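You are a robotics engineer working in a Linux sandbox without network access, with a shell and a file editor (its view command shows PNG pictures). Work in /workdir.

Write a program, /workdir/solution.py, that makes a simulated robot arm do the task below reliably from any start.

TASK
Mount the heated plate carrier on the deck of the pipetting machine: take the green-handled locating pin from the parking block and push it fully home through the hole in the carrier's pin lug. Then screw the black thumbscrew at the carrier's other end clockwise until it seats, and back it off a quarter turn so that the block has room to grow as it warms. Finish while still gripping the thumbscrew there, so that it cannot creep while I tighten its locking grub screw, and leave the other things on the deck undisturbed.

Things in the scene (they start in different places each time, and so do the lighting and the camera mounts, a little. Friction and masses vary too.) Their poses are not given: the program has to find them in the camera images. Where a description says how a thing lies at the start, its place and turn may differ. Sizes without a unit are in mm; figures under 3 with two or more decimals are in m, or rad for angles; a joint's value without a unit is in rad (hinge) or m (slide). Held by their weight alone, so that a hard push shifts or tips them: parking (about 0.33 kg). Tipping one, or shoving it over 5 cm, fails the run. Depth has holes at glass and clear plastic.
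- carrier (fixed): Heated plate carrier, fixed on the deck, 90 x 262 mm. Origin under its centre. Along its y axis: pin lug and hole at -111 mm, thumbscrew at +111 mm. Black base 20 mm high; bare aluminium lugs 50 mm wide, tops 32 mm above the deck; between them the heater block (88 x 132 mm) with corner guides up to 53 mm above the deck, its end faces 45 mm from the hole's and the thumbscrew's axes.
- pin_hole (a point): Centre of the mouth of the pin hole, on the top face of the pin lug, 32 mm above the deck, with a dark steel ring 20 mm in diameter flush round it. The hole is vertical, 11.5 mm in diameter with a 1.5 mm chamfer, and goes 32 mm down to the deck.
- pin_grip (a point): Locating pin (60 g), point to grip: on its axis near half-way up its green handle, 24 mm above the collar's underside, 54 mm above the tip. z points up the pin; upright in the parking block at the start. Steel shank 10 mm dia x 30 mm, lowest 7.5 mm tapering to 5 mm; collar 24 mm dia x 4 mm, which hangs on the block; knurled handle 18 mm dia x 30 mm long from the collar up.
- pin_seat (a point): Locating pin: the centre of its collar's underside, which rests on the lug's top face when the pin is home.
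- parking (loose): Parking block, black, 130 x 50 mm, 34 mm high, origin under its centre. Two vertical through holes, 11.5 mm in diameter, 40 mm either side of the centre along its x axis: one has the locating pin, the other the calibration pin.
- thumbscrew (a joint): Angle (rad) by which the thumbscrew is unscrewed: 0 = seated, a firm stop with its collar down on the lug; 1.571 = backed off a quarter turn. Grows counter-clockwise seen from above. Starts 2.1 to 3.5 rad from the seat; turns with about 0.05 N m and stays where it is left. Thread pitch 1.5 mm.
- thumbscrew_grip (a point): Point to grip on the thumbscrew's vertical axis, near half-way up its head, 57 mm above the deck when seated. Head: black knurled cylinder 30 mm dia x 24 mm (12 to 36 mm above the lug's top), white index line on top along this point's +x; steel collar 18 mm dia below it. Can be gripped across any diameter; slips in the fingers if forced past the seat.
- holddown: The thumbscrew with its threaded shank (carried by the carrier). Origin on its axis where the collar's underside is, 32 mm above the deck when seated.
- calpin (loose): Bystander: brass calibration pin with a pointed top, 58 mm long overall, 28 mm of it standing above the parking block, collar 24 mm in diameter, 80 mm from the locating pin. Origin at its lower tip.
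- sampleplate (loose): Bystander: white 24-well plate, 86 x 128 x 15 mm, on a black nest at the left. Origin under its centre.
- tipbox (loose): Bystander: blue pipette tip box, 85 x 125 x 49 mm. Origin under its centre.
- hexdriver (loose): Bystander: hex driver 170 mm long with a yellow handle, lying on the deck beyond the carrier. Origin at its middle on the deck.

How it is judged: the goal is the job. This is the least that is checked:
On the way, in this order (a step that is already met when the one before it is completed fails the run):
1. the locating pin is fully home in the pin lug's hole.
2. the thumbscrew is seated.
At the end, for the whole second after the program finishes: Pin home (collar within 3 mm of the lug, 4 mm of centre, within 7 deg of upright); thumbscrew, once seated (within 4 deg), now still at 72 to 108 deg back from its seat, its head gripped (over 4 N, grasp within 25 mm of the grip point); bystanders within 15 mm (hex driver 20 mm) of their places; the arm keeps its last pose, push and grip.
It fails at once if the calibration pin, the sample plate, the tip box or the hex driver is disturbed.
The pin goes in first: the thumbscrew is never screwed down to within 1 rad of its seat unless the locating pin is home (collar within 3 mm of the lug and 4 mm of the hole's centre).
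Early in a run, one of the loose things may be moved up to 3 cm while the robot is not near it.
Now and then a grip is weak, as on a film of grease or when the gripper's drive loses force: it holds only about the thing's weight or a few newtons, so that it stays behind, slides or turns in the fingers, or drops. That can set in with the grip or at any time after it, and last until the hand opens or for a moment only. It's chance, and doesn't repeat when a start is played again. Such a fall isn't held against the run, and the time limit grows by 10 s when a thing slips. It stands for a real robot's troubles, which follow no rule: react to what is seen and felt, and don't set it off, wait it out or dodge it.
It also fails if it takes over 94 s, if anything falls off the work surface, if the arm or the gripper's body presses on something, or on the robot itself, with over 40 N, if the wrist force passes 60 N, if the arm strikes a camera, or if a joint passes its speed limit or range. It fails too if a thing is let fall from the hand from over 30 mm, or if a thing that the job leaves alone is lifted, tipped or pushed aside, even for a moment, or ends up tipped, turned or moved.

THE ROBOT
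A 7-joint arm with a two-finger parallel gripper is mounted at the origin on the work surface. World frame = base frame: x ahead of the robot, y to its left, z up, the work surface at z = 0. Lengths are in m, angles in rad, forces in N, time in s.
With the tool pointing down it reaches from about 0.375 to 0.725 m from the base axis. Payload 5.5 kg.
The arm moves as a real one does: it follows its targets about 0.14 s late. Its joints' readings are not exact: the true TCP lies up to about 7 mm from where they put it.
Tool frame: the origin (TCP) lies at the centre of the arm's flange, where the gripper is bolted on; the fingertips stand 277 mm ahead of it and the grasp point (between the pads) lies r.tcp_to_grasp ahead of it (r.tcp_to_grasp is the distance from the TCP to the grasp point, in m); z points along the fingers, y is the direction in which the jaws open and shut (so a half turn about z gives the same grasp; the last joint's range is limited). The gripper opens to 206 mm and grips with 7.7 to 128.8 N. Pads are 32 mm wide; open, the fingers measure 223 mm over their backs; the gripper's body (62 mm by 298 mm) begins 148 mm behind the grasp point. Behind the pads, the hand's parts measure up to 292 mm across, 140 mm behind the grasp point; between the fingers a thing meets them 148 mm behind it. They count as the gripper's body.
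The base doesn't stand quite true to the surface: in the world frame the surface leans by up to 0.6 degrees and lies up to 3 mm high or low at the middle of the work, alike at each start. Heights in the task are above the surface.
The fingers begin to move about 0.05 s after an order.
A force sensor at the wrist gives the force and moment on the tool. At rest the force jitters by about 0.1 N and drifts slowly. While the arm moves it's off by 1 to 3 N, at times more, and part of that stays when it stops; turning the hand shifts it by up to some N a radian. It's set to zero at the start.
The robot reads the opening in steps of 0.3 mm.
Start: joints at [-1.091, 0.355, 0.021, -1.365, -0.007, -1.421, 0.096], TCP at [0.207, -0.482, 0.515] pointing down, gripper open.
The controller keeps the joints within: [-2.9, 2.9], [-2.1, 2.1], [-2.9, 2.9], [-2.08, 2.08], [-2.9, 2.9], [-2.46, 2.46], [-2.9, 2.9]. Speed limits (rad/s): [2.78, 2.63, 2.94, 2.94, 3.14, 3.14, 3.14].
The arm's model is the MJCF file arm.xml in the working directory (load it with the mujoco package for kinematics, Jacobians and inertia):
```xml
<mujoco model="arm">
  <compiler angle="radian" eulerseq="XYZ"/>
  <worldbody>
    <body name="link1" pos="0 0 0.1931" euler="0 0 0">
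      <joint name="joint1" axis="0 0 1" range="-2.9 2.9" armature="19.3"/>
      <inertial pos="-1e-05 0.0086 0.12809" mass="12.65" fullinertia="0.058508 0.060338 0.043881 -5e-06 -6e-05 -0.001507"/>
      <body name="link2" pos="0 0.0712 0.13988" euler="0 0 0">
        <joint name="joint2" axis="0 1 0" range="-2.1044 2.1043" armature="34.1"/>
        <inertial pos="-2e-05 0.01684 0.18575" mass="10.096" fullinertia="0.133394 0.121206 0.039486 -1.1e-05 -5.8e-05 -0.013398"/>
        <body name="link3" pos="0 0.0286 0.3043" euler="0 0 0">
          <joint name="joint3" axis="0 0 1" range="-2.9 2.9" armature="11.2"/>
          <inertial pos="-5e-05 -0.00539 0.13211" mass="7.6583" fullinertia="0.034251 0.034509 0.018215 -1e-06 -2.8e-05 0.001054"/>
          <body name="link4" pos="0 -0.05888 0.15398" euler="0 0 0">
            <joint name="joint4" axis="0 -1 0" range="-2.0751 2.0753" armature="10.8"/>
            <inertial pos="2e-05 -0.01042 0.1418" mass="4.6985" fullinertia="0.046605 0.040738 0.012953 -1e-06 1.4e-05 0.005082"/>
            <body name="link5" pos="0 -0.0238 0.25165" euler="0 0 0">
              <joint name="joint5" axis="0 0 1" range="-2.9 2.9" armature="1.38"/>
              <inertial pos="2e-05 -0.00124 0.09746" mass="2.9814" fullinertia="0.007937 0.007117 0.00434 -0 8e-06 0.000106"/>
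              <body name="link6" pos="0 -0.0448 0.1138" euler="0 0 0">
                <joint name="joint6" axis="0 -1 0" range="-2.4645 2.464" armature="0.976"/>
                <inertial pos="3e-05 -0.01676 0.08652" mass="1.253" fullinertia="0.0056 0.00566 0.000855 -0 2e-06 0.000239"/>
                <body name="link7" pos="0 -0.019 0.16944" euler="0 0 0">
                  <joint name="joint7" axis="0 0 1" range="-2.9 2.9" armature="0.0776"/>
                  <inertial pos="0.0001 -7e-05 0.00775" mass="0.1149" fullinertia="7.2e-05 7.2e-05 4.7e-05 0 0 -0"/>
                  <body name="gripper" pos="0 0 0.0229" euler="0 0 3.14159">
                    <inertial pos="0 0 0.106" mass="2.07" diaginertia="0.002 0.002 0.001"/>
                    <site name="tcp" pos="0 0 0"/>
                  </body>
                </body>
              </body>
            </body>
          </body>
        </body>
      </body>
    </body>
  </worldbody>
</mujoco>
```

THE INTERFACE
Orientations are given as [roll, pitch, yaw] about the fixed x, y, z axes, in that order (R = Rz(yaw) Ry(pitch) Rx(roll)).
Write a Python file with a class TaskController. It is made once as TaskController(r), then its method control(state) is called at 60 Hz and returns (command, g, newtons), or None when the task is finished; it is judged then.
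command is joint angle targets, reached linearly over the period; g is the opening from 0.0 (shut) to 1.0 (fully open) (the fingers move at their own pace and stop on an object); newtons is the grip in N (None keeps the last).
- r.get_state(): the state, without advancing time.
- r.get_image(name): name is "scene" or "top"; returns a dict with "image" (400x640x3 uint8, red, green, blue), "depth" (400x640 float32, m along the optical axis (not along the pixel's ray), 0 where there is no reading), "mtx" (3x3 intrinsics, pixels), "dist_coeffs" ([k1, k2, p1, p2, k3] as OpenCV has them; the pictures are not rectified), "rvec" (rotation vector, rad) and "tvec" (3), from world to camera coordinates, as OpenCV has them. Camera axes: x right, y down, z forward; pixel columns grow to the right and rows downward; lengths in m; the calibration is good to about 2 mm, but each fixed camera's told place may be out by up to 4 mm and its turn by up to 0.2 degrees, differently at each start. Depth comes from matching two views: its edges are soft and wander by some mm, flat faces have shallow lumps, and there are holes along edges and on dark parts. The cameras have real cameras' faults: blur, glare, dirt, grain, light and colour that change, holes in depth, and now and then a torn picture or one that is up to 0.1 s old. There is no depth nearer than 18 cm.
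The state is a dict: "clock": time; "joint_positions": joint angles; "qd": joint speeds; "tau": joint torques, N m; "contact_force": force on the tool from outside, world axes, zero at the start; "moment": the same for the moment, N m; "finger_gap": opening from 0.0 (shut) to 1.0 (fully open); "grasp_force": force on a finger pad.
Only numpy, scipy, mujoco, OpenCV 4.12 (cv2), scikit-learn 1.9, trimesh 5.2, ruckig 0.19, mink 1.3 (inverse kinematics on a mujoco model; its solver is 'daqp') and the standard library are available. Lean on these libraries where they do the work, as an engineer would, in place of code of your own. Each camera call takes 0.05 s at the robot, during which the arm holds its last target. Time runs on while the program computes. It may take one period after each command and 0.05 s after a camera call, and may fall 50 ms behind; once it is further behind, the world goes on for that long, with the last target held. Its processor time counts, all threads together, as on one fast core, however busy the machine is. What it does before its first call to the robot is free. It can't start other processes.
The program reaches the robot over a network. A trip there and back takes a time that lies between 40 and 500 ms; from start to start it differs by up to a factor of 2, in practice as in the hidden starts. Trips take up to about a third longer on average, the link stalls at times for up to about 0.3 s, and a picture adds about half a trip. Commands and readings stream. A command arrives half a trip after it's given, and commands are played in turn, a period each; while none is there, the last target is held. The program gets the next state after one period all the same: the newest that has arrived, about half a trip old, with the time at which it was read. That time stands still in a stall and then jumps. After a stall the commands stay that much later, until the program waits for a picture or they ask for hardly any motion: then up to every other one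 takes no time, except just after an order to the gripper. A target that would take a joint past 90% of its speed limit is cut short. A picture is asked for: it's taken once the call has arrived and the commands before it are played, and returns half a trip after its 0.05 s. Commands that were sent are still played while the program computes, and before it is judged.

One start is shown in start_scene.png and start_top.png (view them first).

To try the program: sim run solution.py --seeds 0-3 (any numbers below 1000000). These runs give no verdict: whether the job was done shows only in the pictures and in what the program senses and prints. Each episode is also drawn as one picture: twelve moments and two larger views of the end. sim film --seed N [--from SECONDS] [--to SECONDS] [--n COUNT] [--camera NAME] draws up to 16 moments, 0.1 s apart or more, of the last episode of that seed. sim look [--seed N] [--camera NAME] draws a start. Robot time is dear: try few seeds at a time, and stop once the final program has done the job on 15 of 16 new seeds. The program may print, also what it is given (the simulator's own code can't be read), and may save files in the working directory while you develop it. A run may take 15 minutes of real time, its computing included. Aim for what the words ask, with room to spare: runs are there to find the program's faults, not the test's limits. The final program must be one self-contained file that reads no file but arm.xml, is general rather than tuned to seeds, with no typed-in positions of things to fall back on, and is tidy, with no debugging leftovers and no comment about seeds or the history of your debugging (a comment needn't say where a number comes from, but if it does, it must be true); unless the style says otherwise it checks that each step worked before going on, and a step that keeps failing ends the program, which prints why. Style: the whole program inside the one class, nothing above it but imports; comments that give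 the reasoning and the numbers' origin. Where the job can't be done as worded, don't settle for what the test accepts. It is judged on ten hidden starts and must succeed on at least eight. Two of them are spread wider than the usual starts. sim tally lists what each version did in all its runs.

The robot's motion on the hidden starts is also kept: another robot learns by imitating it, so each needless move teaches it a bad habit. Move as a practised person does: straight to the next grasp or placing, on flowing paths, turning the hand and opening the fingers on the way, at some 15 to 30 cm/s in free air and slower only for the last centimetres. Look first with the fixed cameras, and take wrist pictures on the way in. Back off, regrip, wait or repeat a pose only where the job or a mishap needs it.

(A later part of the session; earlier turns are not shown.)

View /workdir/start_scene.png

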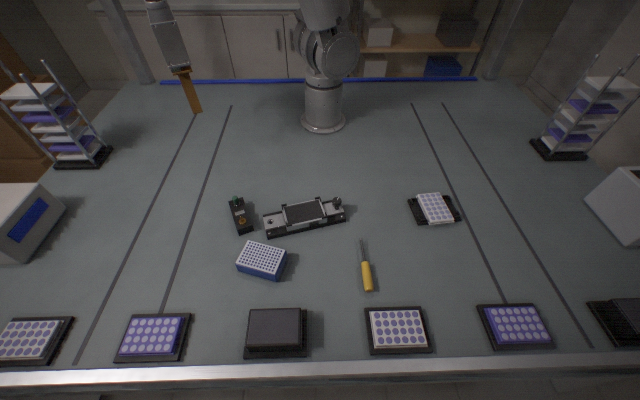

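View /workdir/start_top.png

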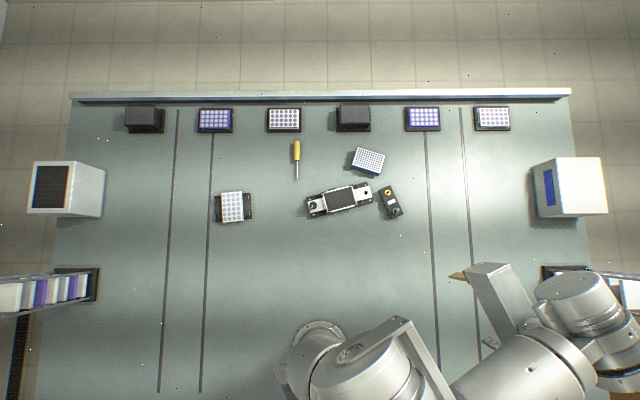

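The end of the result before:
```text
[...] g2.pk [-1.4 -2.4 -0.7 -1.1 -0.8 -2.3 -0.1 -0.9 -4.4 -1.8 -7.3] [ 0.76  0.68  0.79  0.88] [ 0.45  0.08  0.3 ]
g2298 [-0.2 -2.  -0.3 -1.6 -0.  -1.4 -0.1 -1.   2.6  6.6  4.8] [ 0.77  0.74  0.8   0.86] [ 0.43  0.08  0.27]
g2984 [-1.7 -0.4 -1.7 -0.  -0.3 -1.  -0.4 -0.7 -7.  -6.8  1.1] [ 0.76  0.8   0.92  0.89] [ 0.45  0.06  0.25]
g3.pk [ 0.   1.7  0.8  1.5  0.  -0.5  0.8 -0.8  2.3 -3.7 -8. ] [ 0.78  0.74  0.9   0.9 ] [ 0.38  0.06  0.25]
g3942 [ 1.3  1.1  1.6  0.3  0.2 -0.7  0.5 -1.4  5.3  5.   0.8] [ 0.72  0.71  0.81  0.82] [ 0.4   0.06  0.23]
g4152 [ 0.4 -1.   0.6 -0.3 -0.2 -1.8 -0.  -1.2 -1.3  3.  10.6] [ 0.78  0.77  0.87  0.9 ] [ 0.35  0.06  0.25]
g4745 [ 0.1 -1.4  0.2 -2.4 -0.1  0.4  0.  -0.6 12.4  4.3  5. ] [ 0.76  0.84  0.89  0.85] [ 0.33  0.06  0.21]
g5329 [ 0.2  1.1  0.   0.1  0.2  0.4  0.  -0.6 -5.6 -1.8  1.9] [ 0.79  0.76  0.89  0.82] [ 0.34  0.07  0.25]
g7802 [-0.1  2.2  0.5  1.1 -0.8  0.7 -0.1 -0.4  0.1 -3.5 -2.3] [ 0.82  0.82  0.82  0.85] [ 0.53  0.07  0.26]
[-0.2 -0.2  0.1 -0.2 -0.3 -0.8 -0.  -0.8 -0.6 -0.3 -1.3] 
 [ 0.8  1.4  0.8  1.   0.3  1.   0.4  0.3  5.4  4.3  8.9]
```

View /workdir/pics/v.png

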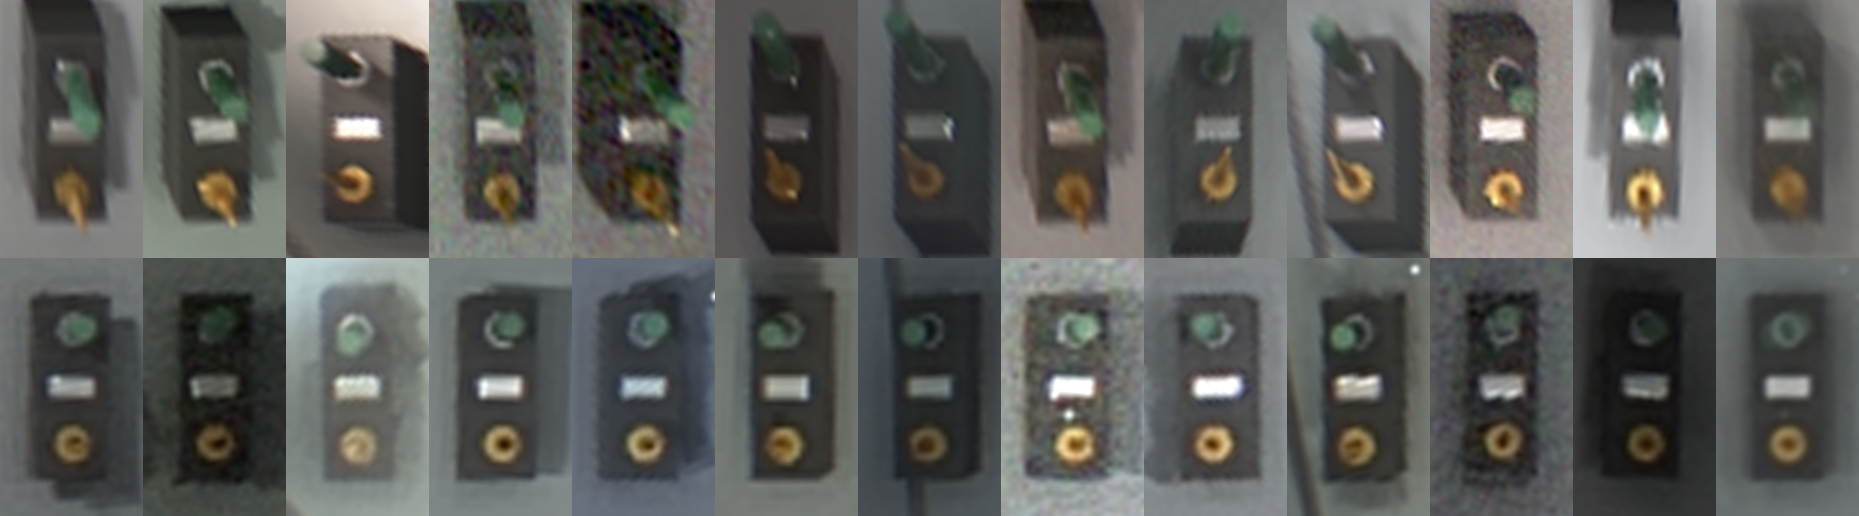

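```bash
cd /workdir; cat > solution.py <<'E'
import cv2
import mink
import mujoco
import numpy as np
import ruckig
from scipy import ndimage, optimize, special


class TaskController:
    """Puts the locating pin home, seats the thumbscrew and backs it off a quarter turn.

    The job is a generator (job) that sets goals and yields once a period; control turns the goals
    into joint targets. A hand pose is (x, y, height above the deck, yaw) of the grasp point.
    Places are those that the scene camera sees. That camera also sees the fingers, so the errors
    of the arm and of the camera's mount can be measured together and taken out (self.shift).
    """

    DT = 1 / 60
    STROKE = 0.206
    PIN_DIA, HEAD_DIA = 0.018, 0.030
    HOLE, SCREW = (0, -0.111, 0), (0, 0.111, 0)   # in the carrier's frame
    PITCH = 0.0015 / (2 * np.pi)                  # m per rad

    # Heights of the grasp point. The fingertips are 12 mm lower, the held pin's tip 55 mm lower.
    PIN_Z = 0.059      # block 34 + 25 up the handle
    HOME_Z = 0.057     # lug 32 + the same 25
    SCREW_Z = 0.058    # middle of the head while it is still unscrewed
    HOVER_Z = 0.102    # fingertips 20 mm over the pin and the head; held pin's tip 15 mm over the lug
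    CARRY_Z = 0.135    # held pin's tip 10 mm over the tallest thing, the thumbscrew

    # Height map: 4 mm cells (about one pixel) over all that the arm can reach ahead of it.
    CELL, MAP_ORIGIN, MAP_SHAPE = 0.004, np.array([0.1, -0.8]), (190, 400)

    class Failed(Exception):
        """A step has kept failing."""

    def __init__(self, r):
        cv2.setNumThreads(1)
        self.r = r
        model = mujoco.MjModel.from_xml_path("arm.xml")
        self.sensed, self.planned = mink.Configuration(model), mink.Configuration(model)
        self.tool_task = mink.FrameTask("tcp", "site", 1.0, 1.0)
        # Keeping joint 3 where it starts uses up the spare freedom and leaves the elbow up.
        self.elbow_task = mink.PostureTask(model, [0, 0, 0.01, 0, 0, 0, 0])
        self.limits = [mink.ConfigurationLimit(model)]

        # x and y move in step (a straight line); height and yaw run on their own, so that a lift,
        # a traverse and a descent can overlap into one curve.
        self.otg, self.plan, self.step = ruckig.Ruckig(4, self.DT), ruckig.InputParameter(4), ruckig.OutputParameter(4)
        self.plan.per_dof_synchronization = [ruckig.Synchronization.Phase] * 2 + [ruckig.Synchronization.No] * 2
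        self.plan.max_acceleration = [0.6, 0.6, 0.6, 6.0]
        self.plan.max_jerk = [5.0, 5.0, 8.0, 60.0]

        self.plane = np.zeros(3)
        self.sense(r.get_state())
        self.planned.update(self.sensed.q)
        self.elbow_task.set_target(self.sensed.q)
        self.gap, self.grip = self.STROKE, 15.0
        self.steps = self.job()

    def control(self, state):
        self.sense(state)
        try:
            next(self.steps)
        except StopIteration:
            print("Done: pin home, thumbscrew seated, backed off a quarter turn and held.")
            return None
        except self.Failed as reason:
            print("Stopped:", reason)
            return None
        self.otg.update(self.plan, self.step)
        self.step.pass_to_input(self.plan)
        x, y, height, yaw = self.plan.current_position
        turn = mink.SO3.from_rpy_radians(np.pi, 0, yaw)
        flange = np.array([x, y, height + self.deck([x, y])]) - turn.as_matrix()[:, 2] * self.r.tcp_to_grasp
        self.tool_task.set_target(mink.SE3.from_rotation_and_translation(turn, flange))
        for _ in range(2):
            speeds = mink.solve_ik(self.planned, [self.tool_task, self.elbow_task], self.DT, "daqp", 1e-8,
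                                   limits=self.limits)
            self.planned.integrate_inplace(speeds, self.DT)
        return self.planned.q.copy(), self.gap / self.STROKE, self.grip

    # ------------------------------------------------------------------ the job

    def job(self):
        self.survey()
        self.sense(self.state)
        self.plan.current_position = self.pose
        for _ in range(4):
            if (yield from self.take_pin()) and (yield from self.insert_pin()):
                break
        else:
            raise self.Failed("the locating pin did not get home in four tries.")
        yield from self.set_thumbscrew()

    def take_pin(self):
        """Grips the pin and draws it out. False if it did not come along."""
        self.gap = 0.05
        goal = np.r_[self.parking[:2] + self.shift, self.HOVER_Z, self.facing(self.parking)]
        way = np.abs(goal - self.plan.current_position)
        seconds = max(np.hypot(*way[:2]) / 0.28, way[2] / 0.2, way[3] / 1.8, 0.3)
        yield from self.move(goal, climb=max(way[2] / (seconds + 0.3), 0.1), spin=max(way[3] / seconds, 0.5))

        # One picture from just above shows whether the block has been moved, and where the fingers are.
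        for _ in range(3):
            view = yield from self.look_at_hand()
            parking = self.find_parking([view], hidden=self.finger_outlines())
            if parking:
                break
        else:
            raise self.Failed("the locating pin is not to be seen in its block.")
        self.parking = parking[0]
        goal[:2] = self.parking[:2] + self.shift
        yield from self.move(goal, within=0.006)
        goal[2] = self.PIN_Z
        yield from self.move(goal, climb=0.09)
        yield from self.wait(0.1)
        if not (yield from self.close_on(self.PIN_DIA, 14.0)):
            return False

        # Straight up until the 30 mm shank is well out of the block.
        self.aim(np.r_[self.goal[:2], self.CARRY_Z, self.goal[3]], climb=0.1)
        while self.plan.current_position[2] < self.PIN_Z + 0.048:
            yield
        return self.holds(self.PIN_DIA)

    def insert_pin(self):
        """Carries the pin to the lug, pushes it home and lets go. False if it was lost on the way."""
        hole = self.place(self.carrier, self.HOLE)[:2]
        goal = np.r_[hole + self.shift, self.CARRY_Z, self.facing(hole)]
        yield from self.move(goal, spin=0.6, within=0.03)
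        goal[2] = self.HOVER_Z
        yield from self.move(goal, spin=0.6, climb=0.1)
        yield from self.look_at_hand()

        # The 5 mm tip finds the 14.5 mm mouth from 4.7 mm away, so tries 6 mm apart leave no gaps.
        # They go along the camera's line of sight first, which is the direction it judges worst.
        speed = 0.016
        for along, across in [(0, 0), (1, 0), (-1, 0), (0.5, 1), (-0.5, -1), (-0.5, 1), (0.5, -1), (2, 0), (-2, 0)]:
            if not self.holds(self.PIN_DIA):
                return False
            goal[:2] = self.place([*hole + self.shift, goal[3]], [0.006 * along, 0.006 * across, 0])[:2]
            yield from self.move(goal, climb=0.06, within=0.001)
            stop = yield from self.push_down(speed)
            print('stop',stop, along, across)
            # A tip that lands on the lug stops 30 mm early, or 22 mm if the pin slides up to its collar.
            if stop < self.HOME_Z + 0.018:
                break
            goal[2], speed = stop + 0.003, 0.008
            yield from self.move(np.r_[self.goal[:2], goal[2:]], climb=0.06)
            yield from self.wait(0.2)
        else:
            raise self.Failed("the pin did not find the hole.")

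        # The pin in its hole has drawn the hand to the true place: the best measure for the thumbscrew.
        self.shift = self.pose[:2] - hole
        self.gap = 0.042
        yield from self.wait(0.15)
        return self.pin_is_home(hole)

    def push_down(self, speed):
        """Lowers the held pin, giving way sideways, until it stands firm. Returns that height."""
        lowest = self.HOME_Z - 0.012   # allows for the pin sliding up until its collar meets the fingertips
        self.aim(np.r_[self.goal[:2], min(self.goal[2], self.HOME_Z + 0.034), self.goal[3]], climb=0.04)
        yield from self.wait(0.2)
        self.tare()
        while self.load[2] < 10 and self.pose[2] > lowest + 0.001 and self.holds(self.PIN_DIA):
            goal = self.goal + self.give_way()
            # The target keeps at most 0.45 s ahead of the readings, so it halts when the link stalls.
            goal[2] = min(goal[2], max(lowest, self.pose[2] - 0.45 * speed))
            self.aim(goal, climb=speed)
            yield
        self.aim(np.r_[self.goal[:2], self.pose[2] - 0.0005, self.goal[3]])
        return self.pose[2]

    def set_thumbscrew(self):
        screw = self.place(self.carrier, self.SCREW)[:2]
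        # The pin fixed the hand's place along the jaws. A quarter turn on, the jaws close along the
        # other direction and find that by touch. Joint 7 must also keep 4.1 rad in hand for the screw.
        yaw = max(self.goal[3] + np.pi / 2, np.arctan2(screw[1], screw[0]) + 1.4)
        yield from self.move(np.r_[self.goal[:2], self.HOVER_Z, self.goal[3]], within=0.014)
        self.gap = 0.062
        yield from self.move(np.r_[screw + self.shift, self.HOVER_Z, yaw], spin=1.8, within=0.004)
        yield from self.move(np.r_[screw + self.shift, self.SCREW_Z, yaw], climb=0.09)

        free = 1.7   # it starts at least 2.1 rad from its seat
        for _ in range(4):
            if (yield from self.close_on(self.HEAD_DIA, 20.0)) and (yield from self.seat(yaw - 4.1, free)):
                if (yield from self.back_off()):
                    return
            # After a slip the angle is unknown: take a fresh grip and find the seat again.
            free = 0
            self.gap = 0.04
            yield from self.wait(0.25)
            yield from self.move(np.r_[self.goal[:2], self.SCREW_Z, yaw], spin=2.0)
        raise self.Failed("the thumbscrew kept slipping in the fingers, or did not seat.")

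    def seat(self, last_yaw, free):
        """Turns clockwise until the torque steps up. False if the grip fails or joint 7 runs out."""
        start, running = self.goal[3], self.torque
        while self.pose[3] > last_yaw + 0.02 and self.holds(self.HEAD_DIA):
            # Running takes 0.05 N m and the seat over 0.3. The sensor's zero wanders as the hand
            # turns, so the step is taken against the last half second's level.
            if self.torque - running > 0.17:
                print('seat',start-self.pose[3])
                return True
            running += (self.torque - running) * self.DT / 0.5
            spin = 1.3 if start - self.plan.current_position[3] < free else 0.8
            self.turn_screw(max(last_yaw, self.pose[3] - 0.6 * spin), spin, 0.0)
            yield
        return False

    def back_off(self):
        """Turns a quarter turn back from the seat. False if the fingers may have slipped on the way."""
        # The head stays on its seat while the fingers slip on, so the hand's turning point is the zero.
        seated = self.plan.current_position[3] - 0.05
        # A slip hardly shows in so small a torque. A steady press on the head does show it: the
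        # pads carry it by friction, and it vanishes the moment they let go.
        top = self.goal[2]
        while self.load[2] < 6 or abs(self.pose[3] - seated) > 0.1:
            if self.goal[2] < top - 0.004:
                return False
            self.turn_screw(seated, 0.8, 14.0)
            self.goal[2] -= 0.002 * self.DT * (self.load[2] < 6)
            yield
        while abs(self.pose[3] - seated - np.pi / 2) > 0.015:
            if not self.holds(self.HEAD_DIA):
                return False
            self.turn_screw(seated + np.pi / 2, 1.1, 14.0)
            yield
        return True

    def turn_screw(self, yaw, spin, press):
        """One period of turning: follows the thread, gives way sideways and presses with `press` N."""
        goal = self.goal + self.give_way()
        # The arm is about 20 N/mm stiff vertically: this gain settles in about a second.
        goal[2] += (self.PITCH * self.plan.current_velocity[3] + 6e-5 * (self.load[2] - press)) * self.DT
        goal[3] = yaw
        self.aim(goal, spin=spin)

    def close_on(self, diameter, newtons):
        """Closes gently, moving the hand over the thing if one finger meets it first."""
        self.grip = 8.0
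        self.gap = min(self.gap, self.opening)
        jaw = np.array([-np.sin(self.goal[3]), np.cos(self.goal[3])])
        steady = 0
        for tick in range(180):
            self.gap = max(self.gap - 0.05 * self.DT, 0.0)
            if tick <= 18 and self.opening > diameter + 0.016:
                self.tare()
            side = self.load[:2] @ jaw
            if abs(side) > 2.5 and self.squeeze > 0.5:
                # The touching pad is half the opening from the hand's middle, and a radius from the thing's.
                off = (self.pose[:2] - self.goal[:2]) @ jaw + np.sign(side) * max(self.opening - diameter, 0) / 2
                self.aim(self.goal + np.r_[0.15 * off * jaw, 0, 0])
            gripped = abs(self.opening - diameter) < 0.0012 and self.squeeze > 1
            steady = steady + 1 if gripped and abs(side) < 6 else 0
            if steady > 3 or self.opening < diameter - 0.004:
                break
            yield
        self.gap, self.grip = 0.0, newtons
        for _ in range(45):
            if self.squeeze > 0.7 * newtons:
                return self.holds(diameter)
            yield
        return False

    # ------------------------------------------------------------------ moving and feeling

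    def sense(self, state):
        self.state = state
        q = np.array(state["joint_positions"])
        self.sensed.update(q)
        tool = self.sensed.get_transform_frame_to_world("tcp", "site").as_matrix()
        x, y, z = tool[:3, 3] + tool[:3, 2] * self.r.tcp_to_grasp
        rough = q[0] + q[2] - q[6]   # picks the right whole turn for the yaw
        yaw = rough + (np.arctan2(-tool[0, 1], tool[1, 1]) - rough) % (2 * np.pi) - np.pi
        self.pose = np.array([x, y, z - self.deck([x, y]), yaw])
        self.opening, self.squeeze = state["finger_gap"] * self.STROKE, state["grasp_force"]
        # Side force is taken from the tilting moment over the fingers' length: it drifts far less
        # than the force reading does. All is smoothed over about two periods.
        mx, my, mz = state["moment"]
        felt = np.array([-my / self.r.tcp_to_grasp, mx / self.r.tcp_to_grasp, state["contact_force"][2], mz])
        self.felt = (getattr(self, "felt", felt) + felt) / 2
        self.torque = self.felt[3]

    def tare(self):
        self.zero = self.felt[:3].copy()

    @property
    def load(self):
        return self.felt[:3] - self.zero

    def holds(self, diameter):
        return self.opening > diameter - 0.004 and self.squeeze > 5

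    def give_way(self):
        """One period's step along the side force. At the arm's 5 N/mm this gain is a rate of 2 /s,
        which stays steady with readings that come 0.3 s after the command."""
        return np.r_[4e-4 * self.load[:2] * self.DT, 0, 0]

    def aim(self, goal, climb=0.15, spin=1.5):
        self.goal = np.array(goal, float)
        way = np.abs(self.goal[:2] - self.plan.current_position[:2]) + 1e-6
        self.plan.max_velocity = np.r_[0.28 * np.maximum(way / np.hypot(*way), 0.3), climb, spin]
        self.plan.target_position = self.goal

    def move(self, goal, climb=0.15, spin=1.5, within=1e-4):
        """Returns `within` m of the goal (a rad counts as 20 mm), so that the next move can blend in."""
        self.aim(goal, climb, spin)
        while np.linalg.norm((self.goal - self.plan.current_position) * [1, 1, 1, 0.02]) > within:
            yield

    def wait(self, seconds):
        for _ in range(round(seconds / self.DT)):
            yield

    # ------------------------------------------------------------------ seeing

    def survey(self):
        """Finds the deck, the carrier and the parking block in both cameras."""
        for _ in range(4):
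            views = [self.look("scene"), self.look("top")]
            self.eye = views[0]["eye"]
            self.plane = (views[0]["plane"] + views[1]["plane"]) / 2
            carrier, parking = self.find_carrier(views), self.find_parking(views)
            if not (carrier and parking):
                continue
            # Each camera has its own offset, but they must agree on the way from the pin to the hole.
            holes = [self.place(pose, self.HOLE)[:2] for pose in carrier]
            mismatch = (holes[0] - parking[0][:2]) - (holes[1] - parking[1][:2])
            print('mismatch',mismatch,carrier,parking)
            if np.hypot(*mismatch) < 0.006 and abs(carrier[0][2] - carrier[1][2]) < 0.025:
                yaw = (carrier[0][2] + carrier[1][2]) / 2
                self.carrier = np.r_[self.place([*holes[0], yaw], self.SCREW)[:2], yaw]
                self.parking = parking[0]
                self.shift = (holes[1] - holes[0]) / 2   # the truth is likeliest between the cameras
                return
        raise self.Failed("the cameras do not agree on the carrier and the parking block.")

    def look(self, name):
        """A picture, with its depth as points (x, y, height above the deck)."""
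        view = self.r.get_image(name)
        turn, k = cv2.Rodrigues(view["rvec"])[0], view["mtx"]
        eye = -turn.T @ view["tvec"]
        v, u = np.nonzero(view["depth"])
        depth = view["depth"][v, u]
        # Lens distortion is under a fifth of a pixel over the work: nothing beside depth's own errors.
        points = eye + np.c_[(u - k[0, 2]) / k[0, 0] * depth, (v - k[1, 2]) / k[1, 1] * depth, depth] @ turn
        reach = np.hypot(points[:, 0], points[:, 1])
        points = points[(reach > 0.25) & (reach < 0.88) & (points[:, 0] > 0.1) & (points[:, 2] < 0.11)]
        basis = np.c_[points[:, :2], np.ones(len(points))]
        flat = np.abs(points[:, 2]) < 0.025
        for band in (0.01, 0.006, 0.005):
            plane = np.linalg.lstsq(basis[flat][::5], points[flat, 2][::5], rcond=None)[0]
            flat = np.abs(points[:, 2] - basis @ plane) < band
        points[:, 2] -= basis @ plane
        # Colour is balanced on the deck, which fills the middle of both pictures.
        rgb = view["image"].astype(np.float32)
        red, green, blue = cv2.split(rgb * (100 / np.median(rgb[140:260:4, 200:440:4], axis=(0, 1))))
        light = (red + green + blue) / 3 + 40
        return dict(view, eye=eye, plane=plane, points=points[points[:, 2] < 0.08],
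                    green=(green - (red + blue) / 2) / light, orange=(red - blue) / light)

    def facing(self, xy):
        """The yaw at which the scene camera sees both fingers edge on, and between them."""
        return np.arctan2(self.eye[1] - xy[1], self.eye[0] - xy[0])

    def look_at_hand(self):
        """Takes a picture of the facing hand and corrects self.shift along the jaws from it."""
        yield from self.wait(0.15)   # the arm's lag
        for _ in range(3):
            view = self.look("scene")
            self.sense(self.r.get_state())
            # The orange fingers are mirror images about the hand's true middle.
            across, up = np.mgrid[-120:121, 5:90:4]
            points = np.c_[np.zeros(across.size), across.ravel() / 2000, self.pose[2] + up.ravel() / 1000]
            orange = self.sample(view, view["orange"], self.place(self.pose[[0, 1, 3]], points)).reshape(up.shape)
            profile = np.median(orange, axis=1)
            profile = np.maximum(profile - np.median(profile), 0)
            mirror = np.convolve(profile, profile)[240 - 72:240 + 73]   # middles within 18 mm, 0.25 mm apart
            likeness = mirror.max() / (profile @ profile + 1e-9)
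            print('hand',(mirror.argmax() - 72) / 4,likeness,profile.max(),self.pose-self.goal)
            if likeness > 0.75 and profile.max() > 0.1:
                jaw = np.array([-np.sin(self.pose[3]), np.cos(self.pose[3])])
                self.shift = self.shift - ((mirror.argmax() - 72) / 4000 + self.shift @ jaw) * jaw
                return view
        raise self.Failed("the scene camera cannot make out the fingers.")

    def finger_outlines(self):
        pose, low = [*self.pose[:2] - self.shift, self.pose[3]], 1000 * self.pose[2] - 16
        return [self.place(pose, self.slab(0, side * (500 * self.opening + 5), 40, 16, low, low + 150))
                for side in (-1, 1)]

    def pin_is_home(self, hole):
        for _ in range(2):
            view = self.look("scene")
            handle = self.place([*hole, 0], self.disc(0, 0, 5, 45, 52, 59, 66))
            print('home',self.sample(view, view["green"], handle).mean())
            if self.sample(view, view["green"], handle).mean() > 0.025:
                return True
        return False

    def find_carrier(self, views):
        """The carrier's (x, y, yaw) in each view, or None."""
        heights = self.height_map(views)
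        x, y = (a.ravel() for a in np.mgrid[-56:57:7, -140:141:7])
        levels = np.select([np.hypot(x, y - 111) < 15, (abs(x) < 44) & (abs(y) < 66),
                            (abs(x) < 25) & (abs(y) < 131), (abs(x) < 45) & (abs(y) < 131)], [68, 46, 32, 20])
        shape = np.c_[x, y, levels] / 1000
        # Try every tall spot as the thumbscrew, with the carrier in every direction from it.
        tall = (heights == ndimage.maximum_filter(heights, 11)) & (heights > 0.052)
        guesses = [np.r_[self.place([*spot, yaw], self.HOLE)[:2], yaw]
                   for spot in np.argwhere(tall) * self.CELL + self.MAP_ORIGIN for yaw in np.arange(-np.pi, np.pi, 0.1)]
        if not guesses:
            return None
        guess = min(guesses, key=lambda pose: np.abs(self.height_misfit(pose, shape, heights)).mean())
        guess = optimize.least_squares(self.height_misfit, guess, args=(shape, heights), loss="soft_l1",
                                       f_scale=0.005, x_scale=[1, 1, 10], max_nfev=15).x
        # The heater's top (46 high, with a dark 76 x 120 plate) is as the pictures show it.
        slab, disc = self.slab, self.disc
        parts = [slab(0, 0, 90, 262, 0, 20), slab(0, 0, 90, 262, 20),
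                 slab(0, -98.5, 50, 65, 20, 32), slab(0, -98.5, 50, 65, 32), disc(0, -111, 10, 32), disc(0, -111, 6, 32),
                 slab(0, 98.5, 50, 65, 20, 32), slab(0, 98.5, 50, 65, 32),
                 slab(0, 0, 88, 132, 20, 46), slab(0, 0, 88, 132, 46), slab(0, 0, 76, 120, 46),
                 disc(0, 111, 9, 32, 45), disc(0, 111, 15, 45, 69), disc(0, 111, 15, 69)]
        return self.fit_pictures(views, parts, guess)

    def find_parking(self, views, hidden=()):
        """The parked pin's (x, y) and the direction of the block from it, in each view, or None."""
        heights = self.height_map(views)
        spots = np.argwhere((heights > 0.045) & (heights < 0.075)) * self.CELL + self.MAP_ORIGIN
        if not len(spots):
            return None
        # The median filter removes the cameras' hot pixels, some of which are green.
        green = sum(self.sample(view, cv2.GaussianBlur(cv2.medianBlur(view["green"], 3), (0, 0), 1.5),
                                np.c_[spots, np.full(len(spots), 0.058)]) for view in views) / len(views)
        print('green',green.max())
        if green.max() < 0.025:
            return None
        x, y = (a.ravel() for a in np.mgrid[15:101:6, -36:37:6])
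        shape = np.c_[x, y, np.where(abs(y) < 25, 34, 0)] / 1000
        guess = min((np.r_[spots[green.argmax()], yaw] for yaw in np.arange(-np.pi, np.pi, 0.05)),
                    key=lambda pose: np.abs(self.height_misfit(pose, shape, heights)).mean())
        # The white 14 x 30 label between the pins is as the pictures show it.
        slab, disc = self.slab, self.disc
        parts = [slab(40, 0, 130, 50, 0, 34), slab(40, 0, 130, 50, 34), slab(40, 0, 14, 30, 34),
                 disc(80, 0, 12, 34, 38), disc(80, 0, 4, 38, 56),
                 disc(0, 0, 12, 34, 38), disc(0, 0, 9, 38, 68), disc(0, 0, 9, 68)]
        return self.fit_pictures(views, parts, guess, hidden)

    def fit_pictures(self, views, parts, guess, hidden=()):
        fits = [self.fit_picture(view, parts, guess, hidden) for view in views]
        print('fits',[round(f[1],2) for f in fits])
        return [pose for pose, _ in fits] if all(explained > 0.55 for _, explained in fits) else None

    def fit_picture(self, view, parts, pose, hidden):
        """Fits a pose to a fraction of a pixel; also gives the share of the colour variance explained.

        The convex parts are painted over each other in turn, with soft edges. Their colours are
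        solved for at each step, so the fit does not depend on the lighting.
        """
        corners, cuts = np.vstack(parts), np.cumsum([len(part) for part in parts])[:-1]
        mask = np.zeros(view["depth"].shape, np.uint8)
        for outline, used in [(self.place(pose, corners), 1)] + [(outline, 0) for outline in hidden]:
            hull = cv2.convexHull(np.rint(self.project(view, outline)).astype(np.int32))
            cv2.fillConvexPoly(mask, hull, used)
            cv2.polylines(mask, [hull], True, used, 5 if used else 1)
        pixels = np.argwhere(mask)[:, ::-1]
        if len(pixels) < 100:
            return pose, 0.0
        seen = view["image"][mask > 0].astype(float)
        units = np.array([0.001, 0.001, 0.01])

        def misfit(change, blur):
            cover = np.ones((len(pixels), 3 + len(parts)))
            cover[:, 1:3] = (pixels - pixels[0]) / 20   # the first three columns are a shaded background
            outlines = np.split(self.project(view, self.place(pose + change * units, corners)), cuts)
            for k, outline in enumerate(outlines, 3):
                hull = outline[cv2.convexHull(outline.astype(np.float32), returnPoints=False)[:, 0]]
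                normals = (np.roll(hull, -1, 0) - hull)[:, ::-1] * [1, -1]
                normals /= np.linalg.norm(normals, axis=1, keepdims=True) + 1e-9
                outside = (normals @ pixels.T - (normals * hull).sum(1)[:, None]).max(0)
                cover[:, k] = special.expit(-outside / blur)
                cover[:, :k] *= 1 - cover[:, k, None]
            colours = np.linalg.solve(cover.T @ cover + 1e-6 * np.eye(cover.shape[1]), cover.T @ seen)
            return (cover @ colours - seen).ravel()

        for blur in (0.7, 0.35):   # in pixels: wide to catch the edges, then narrow to place them
            fit = optimize.least_squares(misfit, np.zeros(3), args=(blur,), x_scale=4.0, ftol=1e-3, max_nfev=8)
            pose = pose + fit.x * units
        return pose, 1 - fit.fun.var() / seen.var(0).mean()

    def height_map(self, views):
        points = np.vstack([view["points"] for view in views])
        span = np.c_[self.MAP_ORIGIN, self.MAP_ORIGIN + np.array(self.MAP_SHAPE) * self.CELL] - self.CELL / 2
        total, count = (ndimage.gaussian_filter(np.histogram2d(*points[:, :2].T, self.MAP_SHAPE, span, weights=w)[0], 0.8)
                        for w in (points[:, 2], None))
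        return total / (count + 1e-6)

    def height_misfit(self, pose, shape, heights):
        cells = (self.place(pose, shape)[:, :2] - self.MAP_ORIGIN) / self.CELL
        return ndimage.map_coordinates(heights, cells.T, order=1) - shape[:, 2]

    # ------------------------------------------------------------------ geometry

    def deck(self, xy):
        """World z of the deck, which leans a little."""
        return np.asarray(xy)[..., :2] @ self.plane[:2] + self.plane[2]

    def project(self, view, points):
        """Pixels of points given as (x, y, height above the deck)."""
        world = np.array(points, float).reshape(-1, 3)
        world[:, 2] += self.deck(world)
        return cv2.projectPoints(world, view["rvec"], view["tvec"], view["mtx"], view["dist_coeffs"])[0][:, 0]

    def sample(self, view, picture, points):
        return ndimage.map_coordinates(picture, self.project(view, points).T[::-1], order=1)

    @staticmethod
    def place(pose, points):
        """Points of a thing that stands at (x, y, yaw)."""
        c, s = np.cos(pose[2]), np.sin(pose[2])
        return np.asarray(points) @ np.array([[c, s, 0], [-s, c, 0], [0, 0, 1]]) + [pose[0], pose[1], 0]

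    @staticmethod
    def slab(x, y, width, length, *levels):
        """Corners in m of a rectangle at each of the heights; arguments in mm."""
        return np.array([(x + i * width, y + j * length, z) for i in (-0.5, 0.5) for j in (-0.5, 0.5) for z in levels]) / 1000

    @staticmethod
    def disc(x, y, radius, *levels):
        """Rim points in m of a circle at each of the heights; arguments in mm."""
        angles = np.arange(12) * np.pi / 6
        return np.array([(x + radius * np.cos(a), y + radius * np.sin(a), z) for a in angles for z in levels]) / 1000
E
python - <<'E'
import re
s=open('/workdir/solution.py').read()
s=s.replace("(np.arctan2(-tool[0, 1], tool[1, 1]) - rough) % (2 * np.pi) - np.pi","(np.arctan2(tool[0, 1], -tool[1, 1]) - rough + np.pi) % (2 * np.pi) - np.pi")
open('/workdir/solution.py','w').write(s)
E
cat > go.sh <<'E'
# usage: go.sh tag seeds [extra]
(cat solution.py; echo; echo "TAG='$1'; np.set_printoptions(precision=4,suppress=True,linewidth=200)"; cat dev.txt $3) > exp.py; sim run exp.py --seeds $2 | grep -v drawn
E
sh go.sh b 0-2
```

```text
seed 0: ran (22.44 s, 0.31 s of it while the program computed)
  peaks (forces smoothed over 0.04 s; joint_speed as a share of its limit): {'wrist_N': 46.84, 'joint_speed': 0.48}
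  printed:
    fits [np.float64(0.76), np.float64(0.68)]
    green 0.081587724
    fits [np.float64(0.8), np.float64(0.88)]
    mismatch [0.0005 0.0008] [array([ 0.5287,  0.1049, -0.4336]), array([ 0.5342,  0.107 , -0.4318])] [array([ 0.5354, -0.2632, -3.0932]), array([ 0.5417, -0.2604, -3.0896])]
    hand 3.25 0.9936445 0.32147583 [ 0.0001 -0.0009  0.001  -0.001 ]
    green 0.0864002
    fits [np.float64(0.81)]
    hand -2.5 0.9946809 0.26569855 [-0.0011 -0.0015 -0.0007 -0.0021]
    stop 0.054960415308867305 0 0
    home 0.077834666
    seat 3.1440292726407137
    Done: pin home, thumbscrew seated, backed off a quarter turn and held.
    LOG b_026389
seed 1: ran (23.62 s, 0.28 s of it while the program computed)
  peaks (forces smoothed over 0.04 s; joint_speed as a share of its limit): {'wrist_N': 53.32, 'joint_speed': 0.47}
  printed:
    fits [np.float64(0.78), np.float64(0.74)]
    green 0.07051247
    fits [np.float64(0.89), np.float64(0.9)]
    mismatch [-0.0008 -0.0014] [array([0.6325, 0.1165, 0.4041]), array([0.6272, 0.1224, 0.4079])] [array([ 0.4449, -0.4247, -0.1091]), array([ 0.4391, -0.4201, -0.1022])]
    hand 5.25 0.9953111 0.26389953 [-0.     -0.0006  0.0012 -0.0003]
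    green 0.058839362
    fits [np.float64(0.9)]
    hand -2.0 0.9476376 0.15428229 [-0.002  -0.0013 -0.0011 -0.0016]
    stop 0.05518984734489871 0 0
    home 0.061489504
    seat 3.230672124419916
    Done: pin home, thumbscrew seated, backed off a quarter turn and held.
    LOG b_064775
seed 2: ran (22.08 s, 0.28 s of it while the program computed)
  peaks (forces smoothed over 0.04 s; joint_speed as a share of its limit): {'wrist_N': 47.54, 'joint_speed': 0.44}
  printed:
    fits [np.float64(0.79), np.float64(0.7)]
    green 0.111939214
    fits [np.float64(0.81), np.float64(0.78)]
    mismatch [ 0.0001 -0.0004] [array([ 0.5718, -0.0209, -0.3656]), array([ 0.5746, -0.0226, -0.3676])] [array([ 0.5886, -0.2284,  2.9152]), array([ 0.5913, -0.2304,  2.9316])]
    hand 4.75 0.9979952 0.48213363 [-0.0014 -0.0004 -0.0001 -0.0011]
    green 0.12095499
    fits [np.float64(0.82)]
    hand 3.0 0.9981044 0.4518829 [-0.0008 -0.0012 -0.0003 -0.0015]
    stop 0.051533679847984994 0 0
    home 0.07799331
    seat 3.332687844263053
    Done: pin home, thumbscrew seated, backed off a quarter turn and held.
    LOG b_004933
3 run
```

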